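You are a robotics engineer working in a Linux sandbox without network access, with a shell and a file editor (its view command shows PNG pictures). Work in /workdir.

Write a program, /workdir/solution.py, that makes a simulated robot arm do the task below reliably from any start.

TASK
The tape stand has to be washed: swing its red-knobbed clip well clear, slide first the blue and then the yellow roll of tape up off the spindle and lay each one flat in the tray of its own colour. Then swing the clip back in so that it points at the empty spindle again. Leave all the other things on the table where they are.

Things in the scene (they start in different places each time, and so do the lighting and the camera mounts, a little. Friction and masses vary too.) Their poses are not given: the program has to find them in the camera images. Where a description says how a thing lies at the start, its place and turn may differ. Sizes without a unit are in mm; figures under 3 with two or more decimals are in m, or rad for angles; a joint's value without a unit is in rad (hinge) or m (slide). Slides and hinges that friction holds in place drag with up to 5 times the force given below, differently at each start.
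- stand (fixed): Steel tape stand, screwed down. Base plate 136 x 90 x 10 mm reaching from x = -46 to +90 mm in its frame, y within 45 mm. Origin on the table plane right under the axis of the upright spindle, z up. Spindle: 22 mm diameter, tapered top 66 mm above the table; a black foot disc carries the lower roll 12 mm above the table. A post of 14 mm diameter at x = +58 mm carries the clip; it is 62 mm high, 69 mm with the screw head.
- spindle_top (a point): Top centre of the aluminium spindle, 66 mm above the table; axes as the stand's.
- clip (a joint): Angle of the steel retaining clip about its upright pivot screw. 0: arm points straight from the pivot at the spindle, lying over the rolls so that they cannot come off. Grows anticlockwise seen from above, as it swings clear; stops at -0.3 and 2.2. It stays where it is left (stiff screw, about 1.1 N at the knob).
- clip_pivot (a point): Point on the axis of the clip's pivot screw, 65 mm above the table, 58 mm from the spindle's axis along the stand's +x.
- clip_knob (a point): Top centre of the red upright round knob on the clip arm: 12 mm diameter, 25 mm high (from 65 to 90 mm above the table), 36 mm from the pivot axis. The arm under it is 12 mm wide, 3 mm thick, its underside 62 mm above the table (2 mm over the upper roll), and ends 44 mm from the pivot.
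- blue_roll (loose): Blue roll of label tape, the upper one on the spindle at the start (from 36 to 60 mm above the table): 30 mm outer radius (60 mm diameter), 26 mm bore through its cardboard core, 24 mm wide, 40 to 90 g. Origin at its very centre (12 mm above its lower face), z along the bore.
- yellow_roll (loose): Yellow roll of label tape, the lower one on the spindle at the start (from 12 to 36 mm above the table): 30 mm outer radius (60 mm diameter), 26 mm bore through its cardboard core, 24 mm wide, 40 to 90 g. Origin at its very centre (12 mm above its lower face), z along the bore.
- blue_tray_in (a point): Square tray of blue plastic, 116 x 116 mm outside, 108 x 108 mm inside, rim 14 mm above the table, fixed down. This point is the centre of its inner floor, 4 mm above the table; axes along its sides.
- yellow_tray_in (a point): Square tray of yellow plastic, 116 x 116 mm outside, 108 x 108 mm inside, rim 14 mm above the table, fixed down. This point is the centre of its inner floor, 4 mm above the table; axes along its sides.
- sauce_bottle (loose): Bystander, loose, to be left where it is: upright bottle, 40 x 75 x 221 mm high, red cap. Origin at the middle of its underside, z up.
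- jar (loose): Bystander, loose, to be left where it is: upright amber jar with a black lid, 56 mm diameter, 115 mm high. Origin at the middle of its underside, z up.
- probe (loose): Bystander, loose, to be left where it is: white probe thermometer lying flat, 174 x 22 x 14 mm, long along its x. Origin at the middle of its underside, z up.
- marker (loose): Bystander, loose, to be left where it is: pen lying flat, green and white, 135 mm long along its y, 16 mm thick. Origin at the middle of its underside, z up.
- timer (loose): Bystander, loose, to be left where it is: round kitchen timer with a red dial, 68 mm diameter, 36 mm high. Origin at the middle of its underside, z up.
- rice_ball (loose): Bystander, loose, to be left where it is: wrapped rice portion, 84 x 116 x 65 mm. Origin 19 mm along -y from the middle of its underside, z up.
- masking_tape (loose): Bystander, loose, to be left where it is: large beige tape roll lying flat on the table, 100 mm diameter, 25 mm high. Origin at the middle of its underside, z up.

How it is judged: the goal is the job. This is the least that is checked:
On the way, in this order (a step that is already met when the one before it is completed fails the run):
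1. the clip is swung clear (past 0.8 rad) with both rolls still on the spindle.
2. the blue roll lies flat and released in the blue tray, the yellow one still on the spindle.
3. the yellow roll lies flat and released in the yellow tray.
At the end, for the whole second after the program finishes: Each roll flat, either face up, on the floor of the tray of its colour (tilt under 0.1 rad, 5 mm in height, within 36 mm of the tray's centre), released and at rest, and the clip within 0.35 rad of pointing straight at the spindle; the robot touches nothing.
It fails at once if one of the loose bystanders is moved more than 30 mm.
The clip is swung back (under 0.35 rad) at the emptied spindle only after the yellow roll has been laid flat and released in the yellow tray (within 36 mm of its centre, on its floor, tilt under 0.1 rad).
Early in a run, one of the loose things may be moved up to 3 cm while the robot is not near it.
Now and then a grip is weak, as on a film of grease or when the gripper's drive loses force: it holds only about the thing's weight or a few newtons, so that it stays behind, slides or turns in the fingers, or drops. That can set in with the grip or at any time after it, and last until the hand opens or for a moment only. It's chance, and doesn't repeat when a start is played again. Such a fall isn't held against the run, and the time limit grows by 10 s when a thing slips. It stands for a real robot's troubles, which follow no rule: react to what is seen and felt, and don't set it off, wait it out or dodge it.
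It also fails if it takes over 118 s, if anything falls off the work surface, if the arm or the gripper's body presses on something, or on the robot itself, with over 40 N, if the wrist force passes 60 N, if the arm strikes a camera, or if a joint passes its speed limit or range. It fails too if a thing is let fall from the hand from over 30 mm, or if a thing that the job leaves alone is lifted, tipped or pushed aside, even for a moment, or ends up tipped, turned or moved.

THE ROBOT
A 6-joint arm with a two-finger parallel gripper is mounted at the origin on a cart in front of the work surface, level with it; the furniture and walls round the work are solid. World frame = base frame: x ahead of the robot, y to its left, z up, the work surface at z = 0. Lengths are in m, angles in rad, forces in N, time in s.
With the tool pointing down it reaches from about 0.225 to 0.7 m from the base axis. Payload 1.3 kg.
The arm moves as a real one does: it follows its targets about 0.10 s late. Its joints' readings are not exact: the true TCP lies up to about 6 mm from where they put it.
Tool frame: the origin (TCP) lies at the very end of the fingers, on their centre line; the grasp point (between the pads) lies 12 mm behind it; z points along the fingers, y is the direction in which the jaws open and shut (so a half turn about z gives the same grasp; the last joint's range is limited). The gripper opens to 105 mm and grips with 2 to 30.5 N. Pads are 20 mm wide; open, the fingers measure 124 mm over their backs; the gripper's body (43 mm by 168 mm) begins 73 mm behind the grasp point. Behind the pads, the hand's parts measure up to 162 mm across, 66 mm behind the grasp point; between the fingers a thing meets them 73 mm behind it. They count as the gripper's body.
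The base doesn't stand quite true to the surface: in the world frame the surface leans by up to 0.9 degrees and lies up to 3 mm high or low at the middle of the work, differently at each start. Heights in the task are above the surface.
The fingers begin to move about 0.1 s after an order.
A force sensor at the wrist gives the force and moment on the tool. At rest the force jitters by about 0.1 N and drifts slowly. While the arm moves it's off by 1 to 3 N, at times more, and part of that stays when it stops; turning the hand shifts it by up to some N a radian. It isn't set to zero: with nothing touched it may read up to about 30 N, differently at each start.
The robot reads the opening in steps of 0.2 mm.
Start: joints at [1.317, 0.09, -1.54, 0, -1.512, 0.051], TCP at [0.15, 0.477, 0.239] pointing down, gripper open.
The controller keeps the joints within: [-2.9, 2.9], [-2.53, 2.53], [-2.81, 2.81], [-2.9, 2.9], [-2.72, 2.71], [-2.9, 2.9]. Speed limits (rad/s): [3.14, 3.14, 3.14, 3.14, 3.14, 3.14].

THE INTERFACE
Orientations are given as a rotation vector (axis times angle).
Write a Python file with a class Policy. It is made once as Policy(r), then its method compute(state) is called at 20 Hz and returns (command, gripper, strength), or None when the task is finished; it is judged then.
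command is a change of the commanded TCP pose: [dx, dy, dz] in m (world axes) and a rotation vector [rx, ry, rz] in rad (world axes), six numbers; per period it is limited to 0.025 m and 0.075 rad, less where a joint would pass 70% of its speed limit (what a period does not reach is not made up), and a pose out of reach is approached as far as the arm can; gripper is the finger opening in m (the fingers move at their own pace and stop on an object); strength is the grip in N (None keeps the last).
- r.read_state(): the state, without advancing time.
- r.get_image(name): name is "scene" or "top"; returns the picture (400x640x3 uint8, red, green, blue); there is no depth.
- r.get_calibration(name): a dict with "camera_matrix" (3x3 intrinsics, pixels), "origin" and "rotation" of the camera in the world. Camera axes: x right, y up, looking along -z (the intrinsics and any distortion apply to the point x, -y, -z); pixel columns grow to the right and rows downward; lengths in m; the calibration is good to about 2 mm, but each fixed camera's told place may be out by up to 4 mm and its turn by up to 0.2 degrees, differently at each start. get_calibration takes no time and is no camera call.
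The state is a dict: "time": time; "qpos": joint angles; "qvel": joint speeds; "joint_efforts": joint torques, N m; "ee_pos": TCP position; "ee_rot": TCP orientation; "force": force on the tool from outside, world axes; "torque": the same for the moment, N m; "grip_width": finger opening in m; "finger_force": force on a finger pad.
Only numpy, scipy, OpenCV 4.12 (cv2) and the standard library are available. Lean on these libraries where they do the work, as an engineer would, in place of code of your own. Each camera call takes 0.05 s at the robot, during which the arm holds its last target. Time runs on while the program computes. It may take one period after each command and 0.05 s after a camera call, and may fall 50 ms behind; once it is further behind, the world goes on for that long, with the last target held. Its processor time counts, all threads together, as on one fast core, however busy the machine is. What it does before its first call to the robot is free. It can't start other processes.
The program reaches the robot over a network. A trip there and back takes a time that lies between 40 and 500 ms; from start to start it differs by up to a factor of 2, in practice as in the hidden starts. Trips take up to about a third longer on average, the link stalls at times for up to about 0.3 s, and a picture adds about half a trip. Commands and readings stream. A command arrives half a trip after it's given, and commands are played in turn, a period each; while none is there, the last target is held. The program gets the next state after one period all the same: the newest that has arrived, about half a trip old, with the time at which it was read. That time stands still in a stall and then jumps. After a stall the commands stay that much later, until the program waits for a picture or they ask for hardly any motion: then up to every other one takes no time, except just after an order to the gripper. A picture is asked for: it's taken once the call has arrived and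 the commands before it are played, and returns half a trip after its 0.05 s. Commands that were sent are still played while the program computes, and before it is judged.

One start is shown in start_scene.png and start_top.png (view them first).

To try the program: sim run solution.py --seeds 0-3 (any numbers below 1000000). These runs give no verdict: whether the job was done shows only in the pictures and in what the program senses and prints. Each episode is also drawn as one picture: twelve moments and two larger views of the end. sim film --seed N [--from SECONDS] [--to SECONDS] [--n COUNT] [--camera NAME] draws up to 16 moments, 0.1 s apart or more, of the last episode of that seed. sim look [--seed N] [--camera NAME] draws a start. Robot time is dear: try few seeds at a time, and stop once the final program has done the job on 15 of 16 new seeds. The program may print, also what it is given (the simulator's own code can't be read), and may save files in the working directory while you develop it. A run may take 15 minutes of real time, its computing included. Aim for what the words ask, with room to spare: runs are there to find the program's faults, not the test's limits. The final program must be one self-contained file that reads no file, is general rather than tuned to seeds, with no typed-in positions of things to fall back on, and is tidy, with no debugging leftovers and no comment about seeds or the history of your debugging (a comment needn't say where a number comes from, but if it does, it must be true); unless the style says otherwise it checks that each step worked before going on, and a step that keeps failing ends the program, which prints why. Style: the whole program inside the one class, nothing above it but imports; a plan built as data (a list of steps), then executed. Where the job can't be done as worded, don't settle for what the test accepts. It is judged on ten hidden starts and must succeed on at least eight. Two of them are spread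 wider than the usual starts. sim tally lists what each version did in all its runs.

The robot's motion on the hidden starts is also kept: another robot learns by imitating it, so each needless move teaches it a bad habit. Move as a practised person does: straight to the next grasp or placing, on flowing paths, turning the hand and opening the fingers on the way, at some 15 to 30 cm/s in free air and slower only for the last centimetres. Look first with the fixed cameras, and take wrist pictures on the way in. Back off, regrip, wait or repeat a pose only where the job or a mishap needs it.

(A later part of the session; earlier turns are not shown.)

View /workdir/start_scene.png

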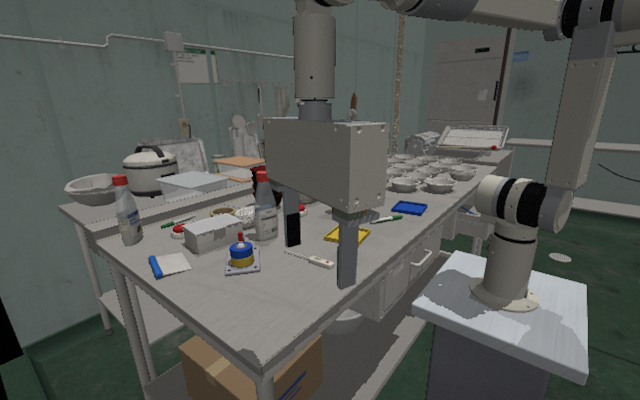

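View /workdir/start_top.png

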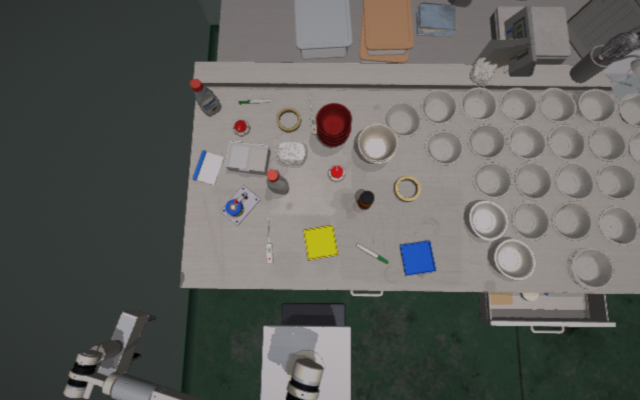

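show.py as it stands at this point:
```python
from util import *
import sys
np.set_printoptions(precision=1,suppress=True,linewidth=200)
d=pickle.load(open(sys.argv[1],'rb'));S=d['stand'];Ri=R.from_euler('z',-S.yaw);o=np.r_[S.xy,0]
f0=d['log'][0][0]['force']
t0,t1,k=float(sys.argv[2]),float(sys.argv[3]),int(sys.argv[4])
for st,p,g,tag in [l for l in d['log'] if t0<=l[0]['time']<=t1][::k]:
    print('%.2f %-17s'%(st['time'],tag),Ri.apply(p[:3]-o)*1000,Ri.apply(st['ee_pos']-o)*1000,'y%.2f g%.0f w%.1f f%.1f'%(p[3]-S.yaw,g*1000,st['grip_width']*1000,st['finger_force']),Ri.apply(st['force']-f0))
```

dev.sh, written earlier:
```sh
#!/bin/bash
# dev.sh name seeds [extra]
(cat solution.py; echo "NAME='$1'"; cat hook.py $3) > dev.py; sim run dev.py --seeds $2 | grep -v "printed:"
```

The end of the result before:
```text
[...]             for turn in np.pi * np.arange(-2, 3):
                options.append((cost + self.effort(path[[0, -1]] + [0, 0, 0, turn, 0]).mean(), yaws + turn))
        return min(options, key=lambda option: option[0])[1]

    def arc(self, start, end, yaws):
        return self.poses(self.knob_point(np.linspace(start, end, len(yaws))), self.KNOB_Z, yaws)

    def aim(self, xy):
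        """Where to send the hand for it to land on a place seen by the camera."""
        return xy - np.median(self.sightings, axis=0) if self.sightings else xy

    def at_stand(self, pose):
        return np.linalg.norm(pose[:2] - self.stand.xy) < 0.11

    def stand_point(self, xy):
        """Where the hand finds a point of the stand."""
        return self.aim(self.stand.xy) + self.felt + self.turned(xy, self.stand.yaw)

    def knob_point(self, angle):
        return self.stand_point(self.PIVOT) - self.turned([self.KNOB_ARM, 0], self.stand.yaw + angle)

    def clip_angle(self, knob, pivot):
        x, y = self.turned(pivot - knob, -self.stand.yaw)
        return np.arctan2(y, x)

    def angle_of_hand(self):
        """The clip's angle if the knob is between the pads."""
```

```bash
cd /workdir && ./dev.sh l 18,9 2>&1 | tail -30; cat moved.py; ls logs | tail -30
```

```text
seed 18: ran (29.16 s, 0.29 s of it while the program computed)
  peaks (forces smoothed over 0.04 s; joint_speed as a share of its limit): {'wrist_N': 11.69, 'joint_speed': 0.42}
    Done.
    id 63070 felt [0. 0.] clip 0.10476236338128504
seed 9: ran (28.42 s, 0.29 s of it while the program computed)
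  peaks (forces smoothed over 0.04 s; joint_speed as a share of its limit): {'wrist_N': 11.42, 'joint_speed': 0.37}
    Done.
    id 53217 felt [0. 0.] clip -0.02831677330433524
seed 9 drawn, picture: /workdir/pics/film_67_9.png
seed 18 drawn, picture: /workdir/pics/film_67_18.png
2 run
from offroll import *
ims=[]
for f in sys.argv[1:]:
    d=pickle.load(open(f,'rb'));a=d['pics'][0][0];b=d['pics'][-1][0]
    z=lambda im:cv2.resize(im[130:300,170:480],None,fx=2,fy=2,interpolation=cv2.INTER_CUBIC)
    ims+=[z(a),z(b),z(np.clip(cv2.absdiff(a,b).astype(int)*3,0,255).astype('u1'))]
save('v.png',grid(ims,3))
a_41994.pkl
a_47770.pkl
a_50357.pkl
a_52532.pkl
b_47770.pkl
b_50074.pkl
b_51758.pkl
b_52532.pkl
c_48345.pkl
c_51652.pkl
d_50074.pkl
e_50486.pkl
e_53217.pkl
e_62075.pkl
e_63070.pkl
f_48345.pkl
g_41993.pkl
g_50356.pkl
h_41993.pkl
i_41993.pkl
j_43685.pkl
j_50316.pkl
k_43685.pkl
k_50316.pkl
l_53217.pkl
l_63070.pkl
```

```bash
cd /workdir && python3 moved.py logs/l_63070.pkl logs/l_53217.pkl logs/k_50316.pkl; python3 show.py logs/l_63070.pkl 4 9 2 | head -70
```

View /workdir/v.png

```text
4.38 grip closed clip  [22.3 -4.7 72. ] [22.7 -3.7 74.1] y0.93 g0 w21.0 f0.0 [0.1 0.2 0.1]
4.48 grip closed clip  [22.3 -4.7 72. ] [22.  -3.5 74. ] y0.93 g0 w11.8 f7.0 [-4.2  1.   4.2]
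4.58 swing clip clear  [21.4 -4.7 72. ] [22.1 -3.5 74. ] y0.93 g13 w11.8 f7.0 [-3.9  0.6  3.7]
4.67 swing clip clear  [20.2 -7.6 72. ] [22.  -3.5 74. ] y0.96 g13 w11.8 f7.0 [-4.1  1.   3.7]
4.78 swing clip clear  [ 22.1 -15.3  72. ] [22.  -3.5 74. ] y1.01 g13 w11.5 f16.0 [-4.2  0.8  3.8]
4.88 swing clip clear  [ 28.6 -26.   72. ] [22.1 -3.5 73.2] y1.09 g13 w12.4 f0.0 [0.5 0.4 0.4]
4.97 swing clip clear  [ 39.2 -34.4  72. ] [20.2 -5.2 70. ] y1.18 g13 w12.7 f0.1 [0.5 0.9 0.1]
5.08 swing clip clear  [ 48.1 -37.8  72. ] [ 19.5 -10.4  68.2] y1.24 g13 w12.9 f2.7 [-4.2  3.9  2.7]
5.17 swing clip clear  [ 52.9 -38.6  72. ] [ 21.  -17.5  68.4] y1.27 g13 w12.9 f2.5 [-5.1  3.5 -0.8]
5.28 swing clip clear  [ 54.1 -38.7  72. ] [ 27.1 -29.5  68.2] y1.28 g13 w12.9 f4.9 [-11.9  -2.8   3.8]
5.38 swing clip clear  [ 54.2 -38.7  72. ] [ 37.5 -37.2  68. ] y1.28 g13 w12.9 f2.9 [-7.  -1.7  0.7]
5.47 swing clip clear  [ 54.2 -38.7  72. ] [ 45.  -39.5  68. ] y1.28 g13 w12.9 f2.2 [-5.1 -2.1 -0.2]
5.58 swing clip clear  [ 54.2 -38.7  72. ] [ 49.2 -40.   68. ] y1.28 g44 w12.9 f1.9 [-4.2 -2.  -0. ]
5.68 grip blue         [ 54.2 -38.7  73.5] [ 50.5 -39.8  68.3] y1.28 g44 w12.9 f1.8 [-3.7 -1.  -2.4]
5.79 grip blue         [ 54.2 -38.7  81.5] [ 51.5 -39.5  69.3] y1.28 g44 w12.9 f1.8 [-4.3  0.2 -3.7]
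5.88 grip blue         [ 54.1 -38.7  93.9] [ 53.1 -39.3  71.1] y1.28 g44 w15.4 f0.0 [-0.7 -0.4 -0.6]
5.98 grip blue         [ 53.1 -38.  103.1] [ 55.6 -38.8  74. ] y1.30 g44 w33.9 f0.0 [0.1 0.2 0. ]
6.07 grip blue         [ 49.8 -35.9 110.5] [ 55.  -38.9  75.4] y1.36 g86 w42.3 f0.0 [ 0.1 -0.2 -0.6]
6.16 grip blue         [ 44.1 -32.3 115.7] [ 53.9 -38.9  81.9] y1.46 g86 w43.8 f0.0 [-0.4  0.1 -0.9]
6.28 grip blue         [ 37.3 -27.9 118.6] [ 54.5 -38.1  97.5] y1.58 g86 w44.1 f0.0 [-0.  0. -0.]
6.38 grip blue         [ 30.3 -23.5 119.8] [ 53.1 -36.9 106.4] y1.70 g86 w44.1 f0.0 [-0.5 -0.3 -0.9]
6.48 grip blue         [ 23.4 -19.1 119.8] [ 50.8 -33.7 116.4] y1.82 g86 w53.3 f0.0 [ 0.7 -0.1  0.9]
6.59 grip blue         [ 16.4 -14.7 118.4] [ 44.3 -29.4 121.7] y1.94 g86 w76.2 f0.0 [ 0.6 -0.6 -0.1]
6.69 grip blue         [  9.6 -10.3 114.5] [ 36.8 -25.1 123.7] y2.06 g86 w84.7 f0.0 [-0.1  0.   1.2]
6.78 grip blue         [  3.4  -6.4 106.9] [ 31.  -21.3 124.4] y2.17 g86 w85.9 f0.0 [ 0.  -0.  -0.2]
6.85 grip blue         [-0.5 -3.9 96. ] [ 25.8 -18.  124.3] y2.24 g86 w85.9 f0.0 [-0.2 -0.3 -0.1]
6.97 grip blue         [-2.1 -2.9 82.8] [ 17.3 -12.4 122.2] y2.26 g86 w86.1 f0.0 [-0.2 -1.2 -0.1]
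7.08 grip blue         [-2.4 -2.7 67.2] [ 10.2  -7.6 117. ] y2.27 g86 w86.1 f0.0 [-0.  -1.4 -0.1]
7.17 grip blue         [-2.4 -2.7 54.4] [  5.7  -4.6 110.1] y2.27 g86 w86.1 f0.0 [-0.  -0.3  0. ]
7.28 grip blue         [-2.4 -2.7 45.9] [ 1.8 -2.  97.7] y2.27 g86 w86.1 f0.0 [-0.6 -0.8  0.2]
7.39 grip blue         [-2.4 -2.7 41.5] [ 1.5 -1.  85.2] y2.27 g86 w86.1 f0.0 [ 0.3 -0.3 -0.1]
7.47 grip blue         [-2.4 -2.7 41. ] [ 0.5 -1.3 72.4] y2.27 g86 w86.1 f0.0 [ 0.8 -0.2  0.7]
7.58 grip blue         [-2.4 -2.7 41. ] [-1.4 -1.8 55. ] y2.27 g45 w86.1 f0.0 [-0.1 -1.4 -0.4]
8.06 lay blue          [-2.4 -2.7 41. ] [-1.9 -1.9 42.8] y2.27 g45 w59.4 f16.0 [-0.1 -0.8  0.6]
8.16 lay blue          [-2.4 -2.7 42.6] [-1.9 -1.9 42.8] y2.27 g45 w59.4 f16.0 [ 0.1 -0.6  0.7]
8.25 lay blue          [-2.4 -2.7 50.2] [-1.9 -1.9 42.8] y2.27 g45 w59.4 f16.0 [ 0.3 -0.9  0.9]
8.37 lay blue          [-2.4 -2.7 62. ] [-1.9 -1.9 42.8] y2.27 g45 w59.4 f16.0 [ 0.3 -0.8  1.2]
8.46 lay blue          [-2.4 -2.7 74. ] [-1.9 -1.9 42.8] y2.27 g45 w59.4 f16.0 [ 0.1 -0.9  1.1]
8.57 lay blue          [-2.4 -2.7 86. ] [-3.9 -2.5 43. ] y2.27 g45 w59.4 f16.0 [ 0.9 -0.7  0.1]
8.66 lay blue          [-2.8 -3.2 97. ] [-5.3 -2.8 48.4] y2.27 g45 w59.4 f16.0 [ 2.8 -0.2 -1.8]
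8.76 lay blue          [ -7.6  -7.8 105.4] [-5.  -2.8 62.3] y2.27 g45 w59.4 f16.0 [-0.1 -0.8 -0.6]
8.86 lay blue          [-19.2 -19.5 112.3] [-3.7 -2.4 76.8] y2.26 g45 w59.4 f16.0 [ 0.5 -0.9 -1. ]
8.96 lay blue          [-36.  -37.8 116.8] [-3.  -2.2 90.2] y2.25 g45 w59.4 f16.0 [ 0.6 -1.  -0.6]
```

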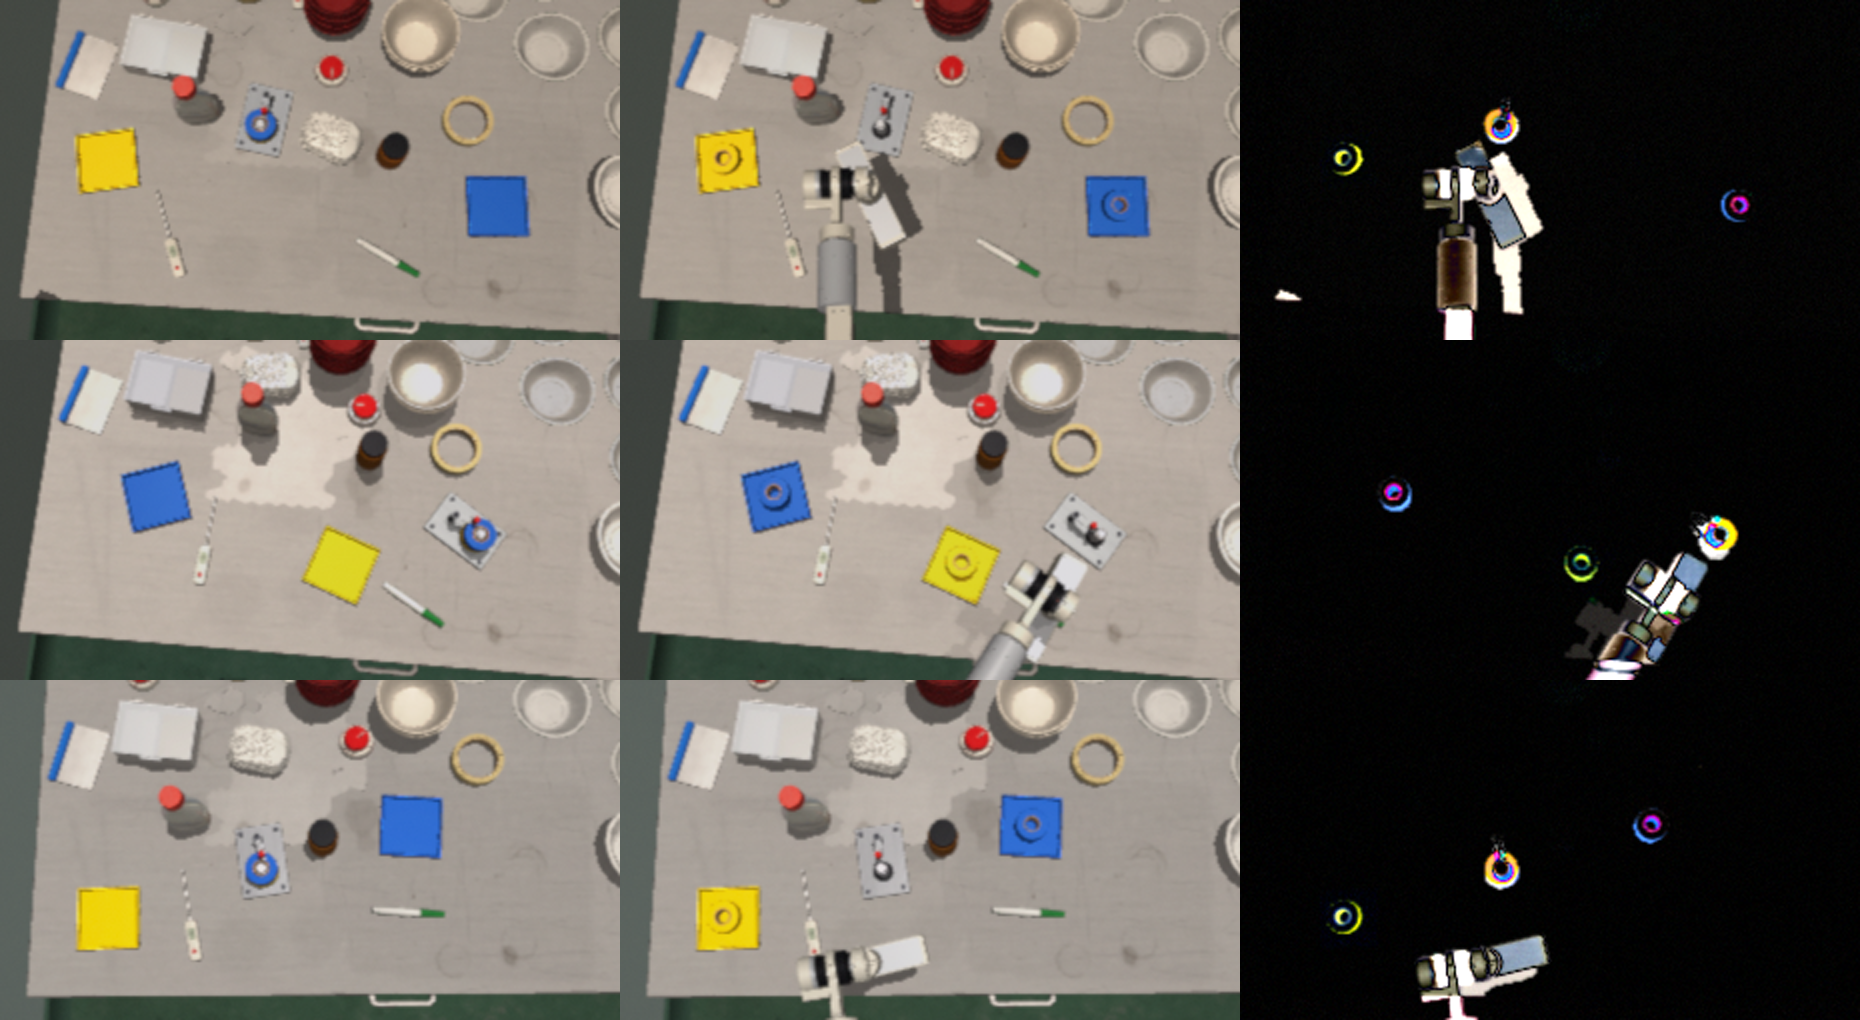

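```bash
cd /workdir && md5sum solution.py && sim run solution.py --seeds 200-205 2>&1 | tail -60
```

```text
cdf82fd17376922847723d0e61a74b0a  solution.py
seed 200: ran (27.44 s, 0.06 s of it while the program computed)
  peaks (forces smoothed over 0.04 s; joint_speed as a share of its limit): {'wrist_N': 9.2, 'joint_speed': 0.43}
  printed:
    Done.
seed 201: ran (29.72 s, 0.33 s of it while the program computed)
  peaks (forces smoothed over 0.04 s; joint_speed as a share of its limit): {'wrist_N': 8.6, 'joint_speed': 0.43}
  printed:
    Done.
seed 202: ran (31.4 s, 0.28 s of it while the program computed)
  peaks (forces smoothed over 0.04 s; joint_speed as a share of its limit): {'wrist_N': 9.1, 'joint_speed': 0.43}
  printed:
    17.4 s, lay yellow: the roll stayed behind on the spindle
    Done.
seed 203: ran (27.38 s, 0.29 s of it while the program computed)
  peaks (forces smoothed over 0.04 s; joint_speed as a share of its limit): {'wrist_N': 12.73, 'joint_speed': 0.44}
  printed:
    Done.
seed 204: ran (32.65 s, 0.06 s of it while the program computed)
  peaks (forces smoothed over 0.04 s; joint_speed as a share of its limit): {'wrist_N': 8.56, 'joint_speed': 0.43}
  printed:
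    16.1 s, lay yellow: the roll stayed behind on the spindle
    Done.
seed 205: ran (31.73 s)
  peaks (forces smoothed over 0.04 s; joint_speed as a share of its limit): {'wrist_N': 7.88, 'joint_speed': 0.42}
  printed:
    Done.
seed 200 drawn, picture: /workdir/pics/film_73_200.png
seed 201 drawn, picture: /workdir/pics/film_73_201.png
seed 202 drawn, picture: /workdir/pics/film_73_202.png
seed 203 drawn, picture: /workdir/pics/film_73_203.png
seed 204 drawn, picture: /workdir/pics/film_73_204.png
seed 205 drawn, picture: /workdir/pics/film_73_205.png
6 run
```

```bash
cd /workdir && cat > ends.py <<'E'
import sys,cv2,numpy as np
ims=[]
for f in sys.argv[1:]:
    im=cv2.imread(f)[675:,:600][150:350,130:470]
    im=cv2.resize(im,None,fx=2.6,fy=2.6,interpolation=cv2.INTER_CUBIC)
    cv2.putText(im,f[-7:-4],(5,25),0,0.9,(0,0,255),2);ims.append(im)
if len(ims)%2: ims.append(ims[0]*0)
cv2.imwrite('v.png',np.vstack([np.hstack(ims[i:i+2]) for i in range(0,len(ims),2)]))
E
python3 ends.py pics/film_73_20*.png
```

View /workdir/v.png

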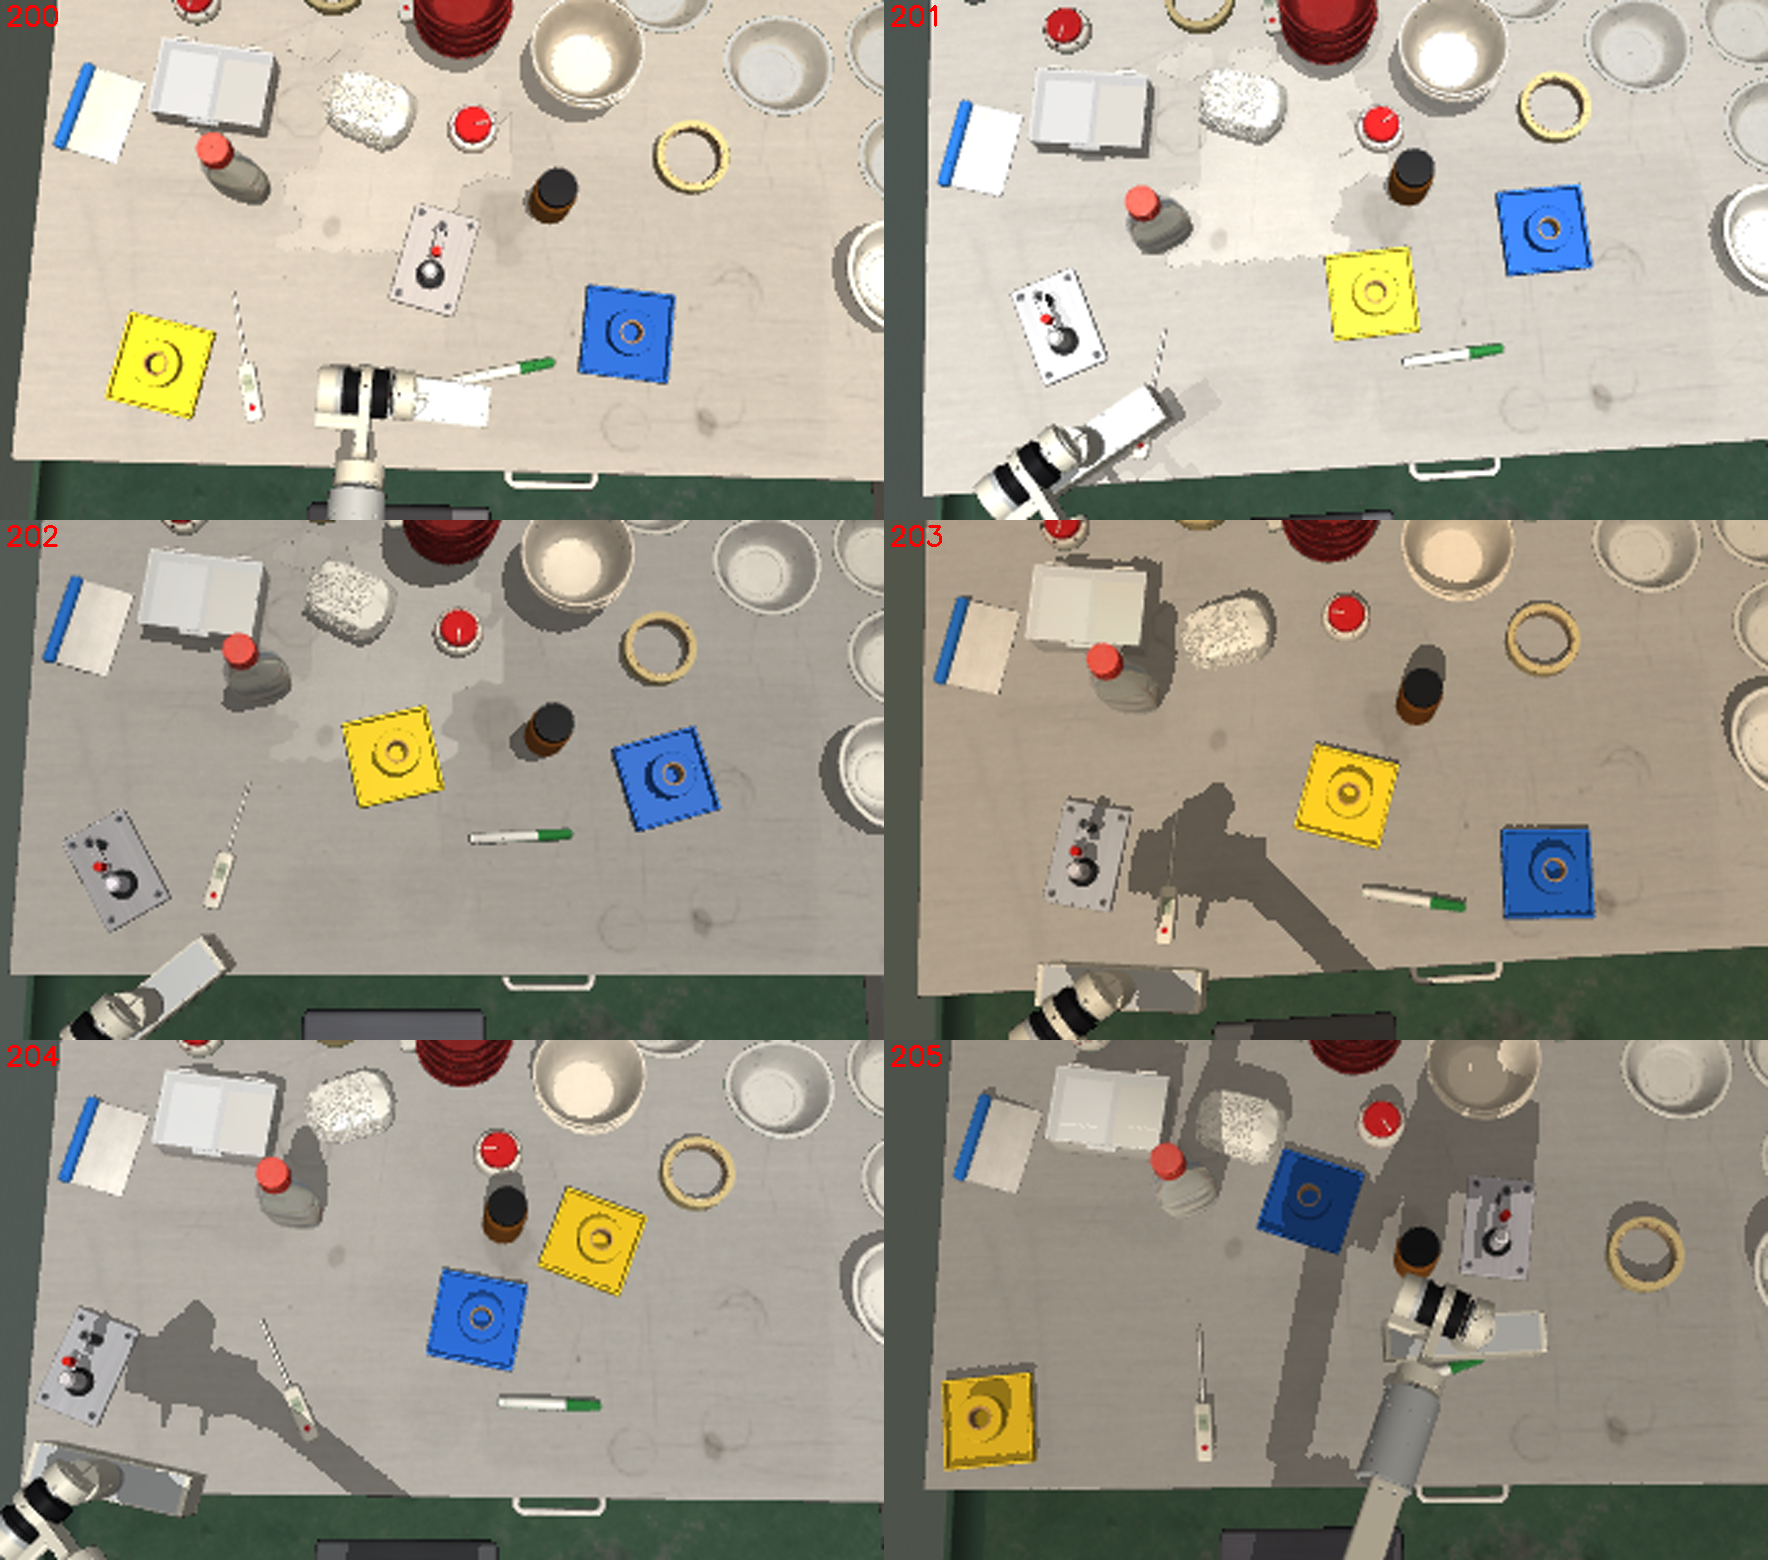

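```bash
cd /workdir && sim run solution.py --seeds 206-210 2>&1 | tail -60
```

```text
seed 206: ran (41.04 s, 0.5 s of it while the program computed)
  peaks (forces smoothed over 0.04 s; joint_speed as a share of its limit): {'wrist_N': 14.09, 'joint_speed': 0.43}
  printed:
    24.5 s, check both rolls: the yellow roll is not lying flat in its tray
    28.4 s, grip yellow: the roll is not in sight within reach
    31.1 s, grip yellow: the roll is not in sight within reach
    33.8 s, grip yellow: the roll is not in sight within reach
    36.5 s, grip yellow: the roll is not in sight within reach
    39.1 s, grip yellow: the roll is not in sight within reach
    Giving up: 'grip yellow' failed 5 times.
seed 207: ran (28.28 s, 0.38 s of it while the program computed)
  peaks (forces smoothed over 0.04 s; joint_speed as a share of its limit): {'wrist_N': 12.08, 'joint_speed': 0.38}
  printed:
    Done.
seed 208: ran (27.37 s, 0.38 s of it while the program computed)
  peaks (forces smoothed over 0.04 s; joint_speed as a share of its limit): {'wrist_N': 9.69, 'joint_speed': 0.44}
  printed:
    Done.
seed 209: ran (30.51 s, 0.54 s of it while the program computed)
  peaks (forces smoothed over 0.04 s; joint_speed as a share of its limit): {'wrist_N': 8.54, 'joint_speed': 0.43}
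  printed:
    Done.
seed 210: ran (27.8 s)
  peaks (forces smoothed over 0.04 s; joint_speed as a share of its limit): {'wrist_N': 9.37, 'joint_speed': 0.42}
  printed:
    Done.
seed 206 drawn, picture: /workdir/pics/film_78_206.png
seed 207 drawn, picture: /workdir/pics/film_78_207.png
seed 208 drawn, picture: /workdir/pics/film_78_208.png
seed 209 drawn, picture: /workdir/pics/film_78_209.png
seed 210 drawn, picture: /workdir/pics/film_78_210.png
5 run
```

View /workdir/pics/film_78_206.png

```bash
cd /workdir && cat offroll.py; cat stress.py | head -60
```

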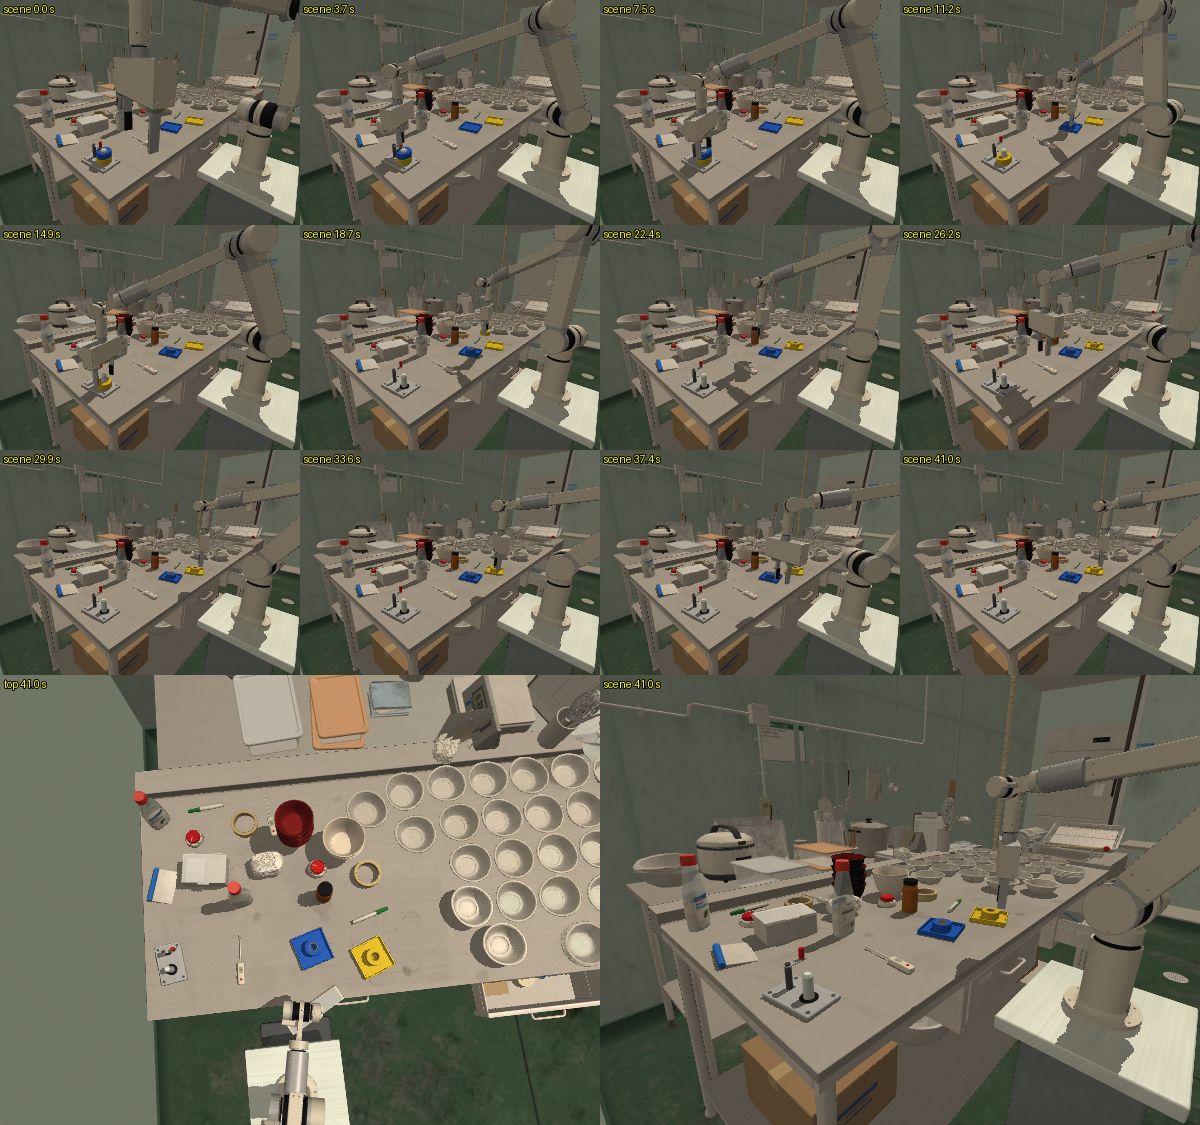

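```text
from off import *
import sys
class Rb2(Rb):
    def __init__(s,d): s.d={'top':d['pics'][0][0],'top_cal':d['cal'],'state':d['log'][0][0]}
def mk(d):
    r=Rb2(d);p=solution.Policy(r);list(p.survey());return r,p
if __name__=='__main__':
  src=open('solution.py').read().replace("        if score < 0.06","        self.score=score\n        if score < 0.06");exec(src,solution.__dict__)
  for f in sorted(glob.glob(sys.argv[1])):
    d=pickle.load(open(f,'rb'));r,p=mk(d);print(f)
    for im,st,tag,_ in d['pics']:
        r.d['top']=im;t=time.process_time();p.look();o=[]
        for c in('blue','yellow'):
            x=p.find_flat_roll(c);o.append('%s view%d %.2f %s'%(c[0],p.tray_in_view(c),p.score,x and (x.lie,((x.xy-p.trays[c].xy)*1000).round().tolist())))
        print('  %-17s'%tag,o,{k:(v.xy*1000).round().tolist() for k,v in p.bystanders.items()},round(time.process_time()-t,3))
from offroll import *
src=open('solution.py').read().replace("        if score < 0.06","        self.score=score\n        if score < 0.06");exec(src,solution.__dict__)
T={'dim':lambda x:x*.6,'bright':lambda x:x*1.3,'haze':lambda x:x*.8+30,'warm':lambda x:x*[1.1,1,.85],'cool':lambda x:x*[.88,1,1.12]}
ap=lambda f,im:np.clip(f(im.astype(float)),0,255).astype('u1')
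for n,f in T.items():
    o=[]
    for i,d in enumerate(load()):
        p=solution.Policy(Rb(d));list(p.survey());q=solution.Policy(Rb(dict(d,top=ap(f,d['top']))));list(q.survey())
        if q.stand is None or q.clip is None: o.append((i,'none',[k for k,v in q.trays.items() if v is None]));continue
        e=np.linalg.norm(p.stand.xy-q.stand.xy)
        if e>.002 or abs(p.stand.yaw-q.stand.yaw)>.04 or abs(p.clip-q.clip)>.08:o.append((i,'stand',round(e,4)))
        for k in p.bystanders:
            if k not in q.bystanders or np.linalg.norm(p.bystanders[k].xy-q.bystanders[k].xy)>.015:o.append((i,k))
    sc=[]
    for g in glob.glob('logs/[bef]_*'):
        d=pickle.load(open(g,'rb'));r,p=mk(d);r.d['top']=ap(f,d['pics'][-2][0]);p.look()
        for c in('blue','yellow'):
            if p.tray_in_view(c): x=p.find_flat_roll(c);sc.append(p.score if x and x.lie=='laid' else -1)
    print(n,o,len(sc),np.sort(sc)[:4])
```

```bash
cd /workdir && cat > t_short.py <<'E'
class Policy(Policy):
    TRIES=1
E
./dev.sh m 206 t_short.py; python3 offroll.py 'logs/m_*'; python3 ends.py pics/film_78_20[789].png pics/film_78_210.png; cat off.py
```

View /workdir/v.png

```text
seed 206: ran (25.67 s)
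  peaks (forces smoothed over 0.04 s; joint_speed as a share of its limit): {'wrist_N': 14.47, 'joint_speed': 0.43}
    24.1 s, check both rolls: the yellow roll is not lying flat in its tray
    Giving up: 'check both rolls' failed 1 times.
    id 44014 felt [0. 0.] clip 1.5
seed 206 drawn, picture: /workdir/pics/film_79_206.png
1 run
logs/m_44014.pkl
  survey            ["b view1 0.44 ('threaded', [-19.0, 486.0])", 'y view1 0.00 None'] {'bottle': [651.0, 118.0], 'jar': [637.0, -164.0]} 0.039
  grip closed clip  ["b view1 0.41 ('threaded', [-19.0, 486.0])", 'y view1 0.00 None'] {'bottle': [652.0, 119.0], 'jar': [636.0, -163.0]} 0.036
  grip blue         ['b view1 0.00 None', 'y view1 0.00 None'] {'bottle': [652.0, 119.0], 'jar': [636.0, -163.0]} 0.036
  grip yellow       ["b view1 0.28 ('laid', [3.0, -3.0])", 'y view1 0.00 None'] {'bottle': [652.0, 119.0], 'jar': [637.0, -164.0]} 0.037
  grip open clip    ["b view1 0.28 ('laid', [2.0, -3.0])", 'y view1 0.05 None'] {'bottle': [652.0, 119.0], 'jar': [636.0, -163.0]} 0.036
from util import *
import solution, time
np.set_printoptions(precision=3,suppress=True,linewidth=200)
class Rb:
    def __init__(s,d): s.d=d
    def get_image(s,n): return s.d[n]
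    def get_calibration(s,n): return s.d[n+'_cal']
    def read_state(s): return s.d['state']
if __name__=='__main__':
  ims=[]
  for d in load():
    p=solution.Policy(Rb(d));t=time.process_time()
    g=p.survey()
    try:
        while True: next(g)
    except StopIteration as e: f=e.value
    t1=time.process_time()
    sw=p.arc(p.clip,1.5,p.choose_swing(p.clip,1.5));t2=time.process_time();path=p.route(sw[0],.095);t3=time.process_time()
    print(f,p.stand.xy,round(p.stand.yaw,2),round(p.clip,2),{k:(v.xy,v.sides) for k,v in p.bystanders.items()},sw[[0,-1],3]-p.stand.yaw,np.array([t1-t,t2-t1,t3-t2]))
    im=cv2.resize(d['top'],None,fx=2,fy=2,interpolation=cv2.INTER_CUBIC)
    pt=lambda q:tuple(np.round(p.project(np.array(q[:2]),q[2])*2+.5).astype(int).tolist())
    for k,v in p.bystanders.items(): cv2.circle(im,pt([*v.xy,.215 if k=='bottle' else .1]),14,(0,255,0),1)
    for v in p.trays.values(): cv2.circle(im,pt([*v.xy,.01]),2,(255,0,0),-1)
    for s in p.SCREWS: cv2.circle(im,pt([*p.stand_point(s),.011]),3,(0,255,0),1)
    for q in path: cv2.circle(im,pt([*q[:2],0]),1,(255,0,255),-1)
    ims.append(im[260:580,360:940])
  save('v.png',grid(ims,3))
```

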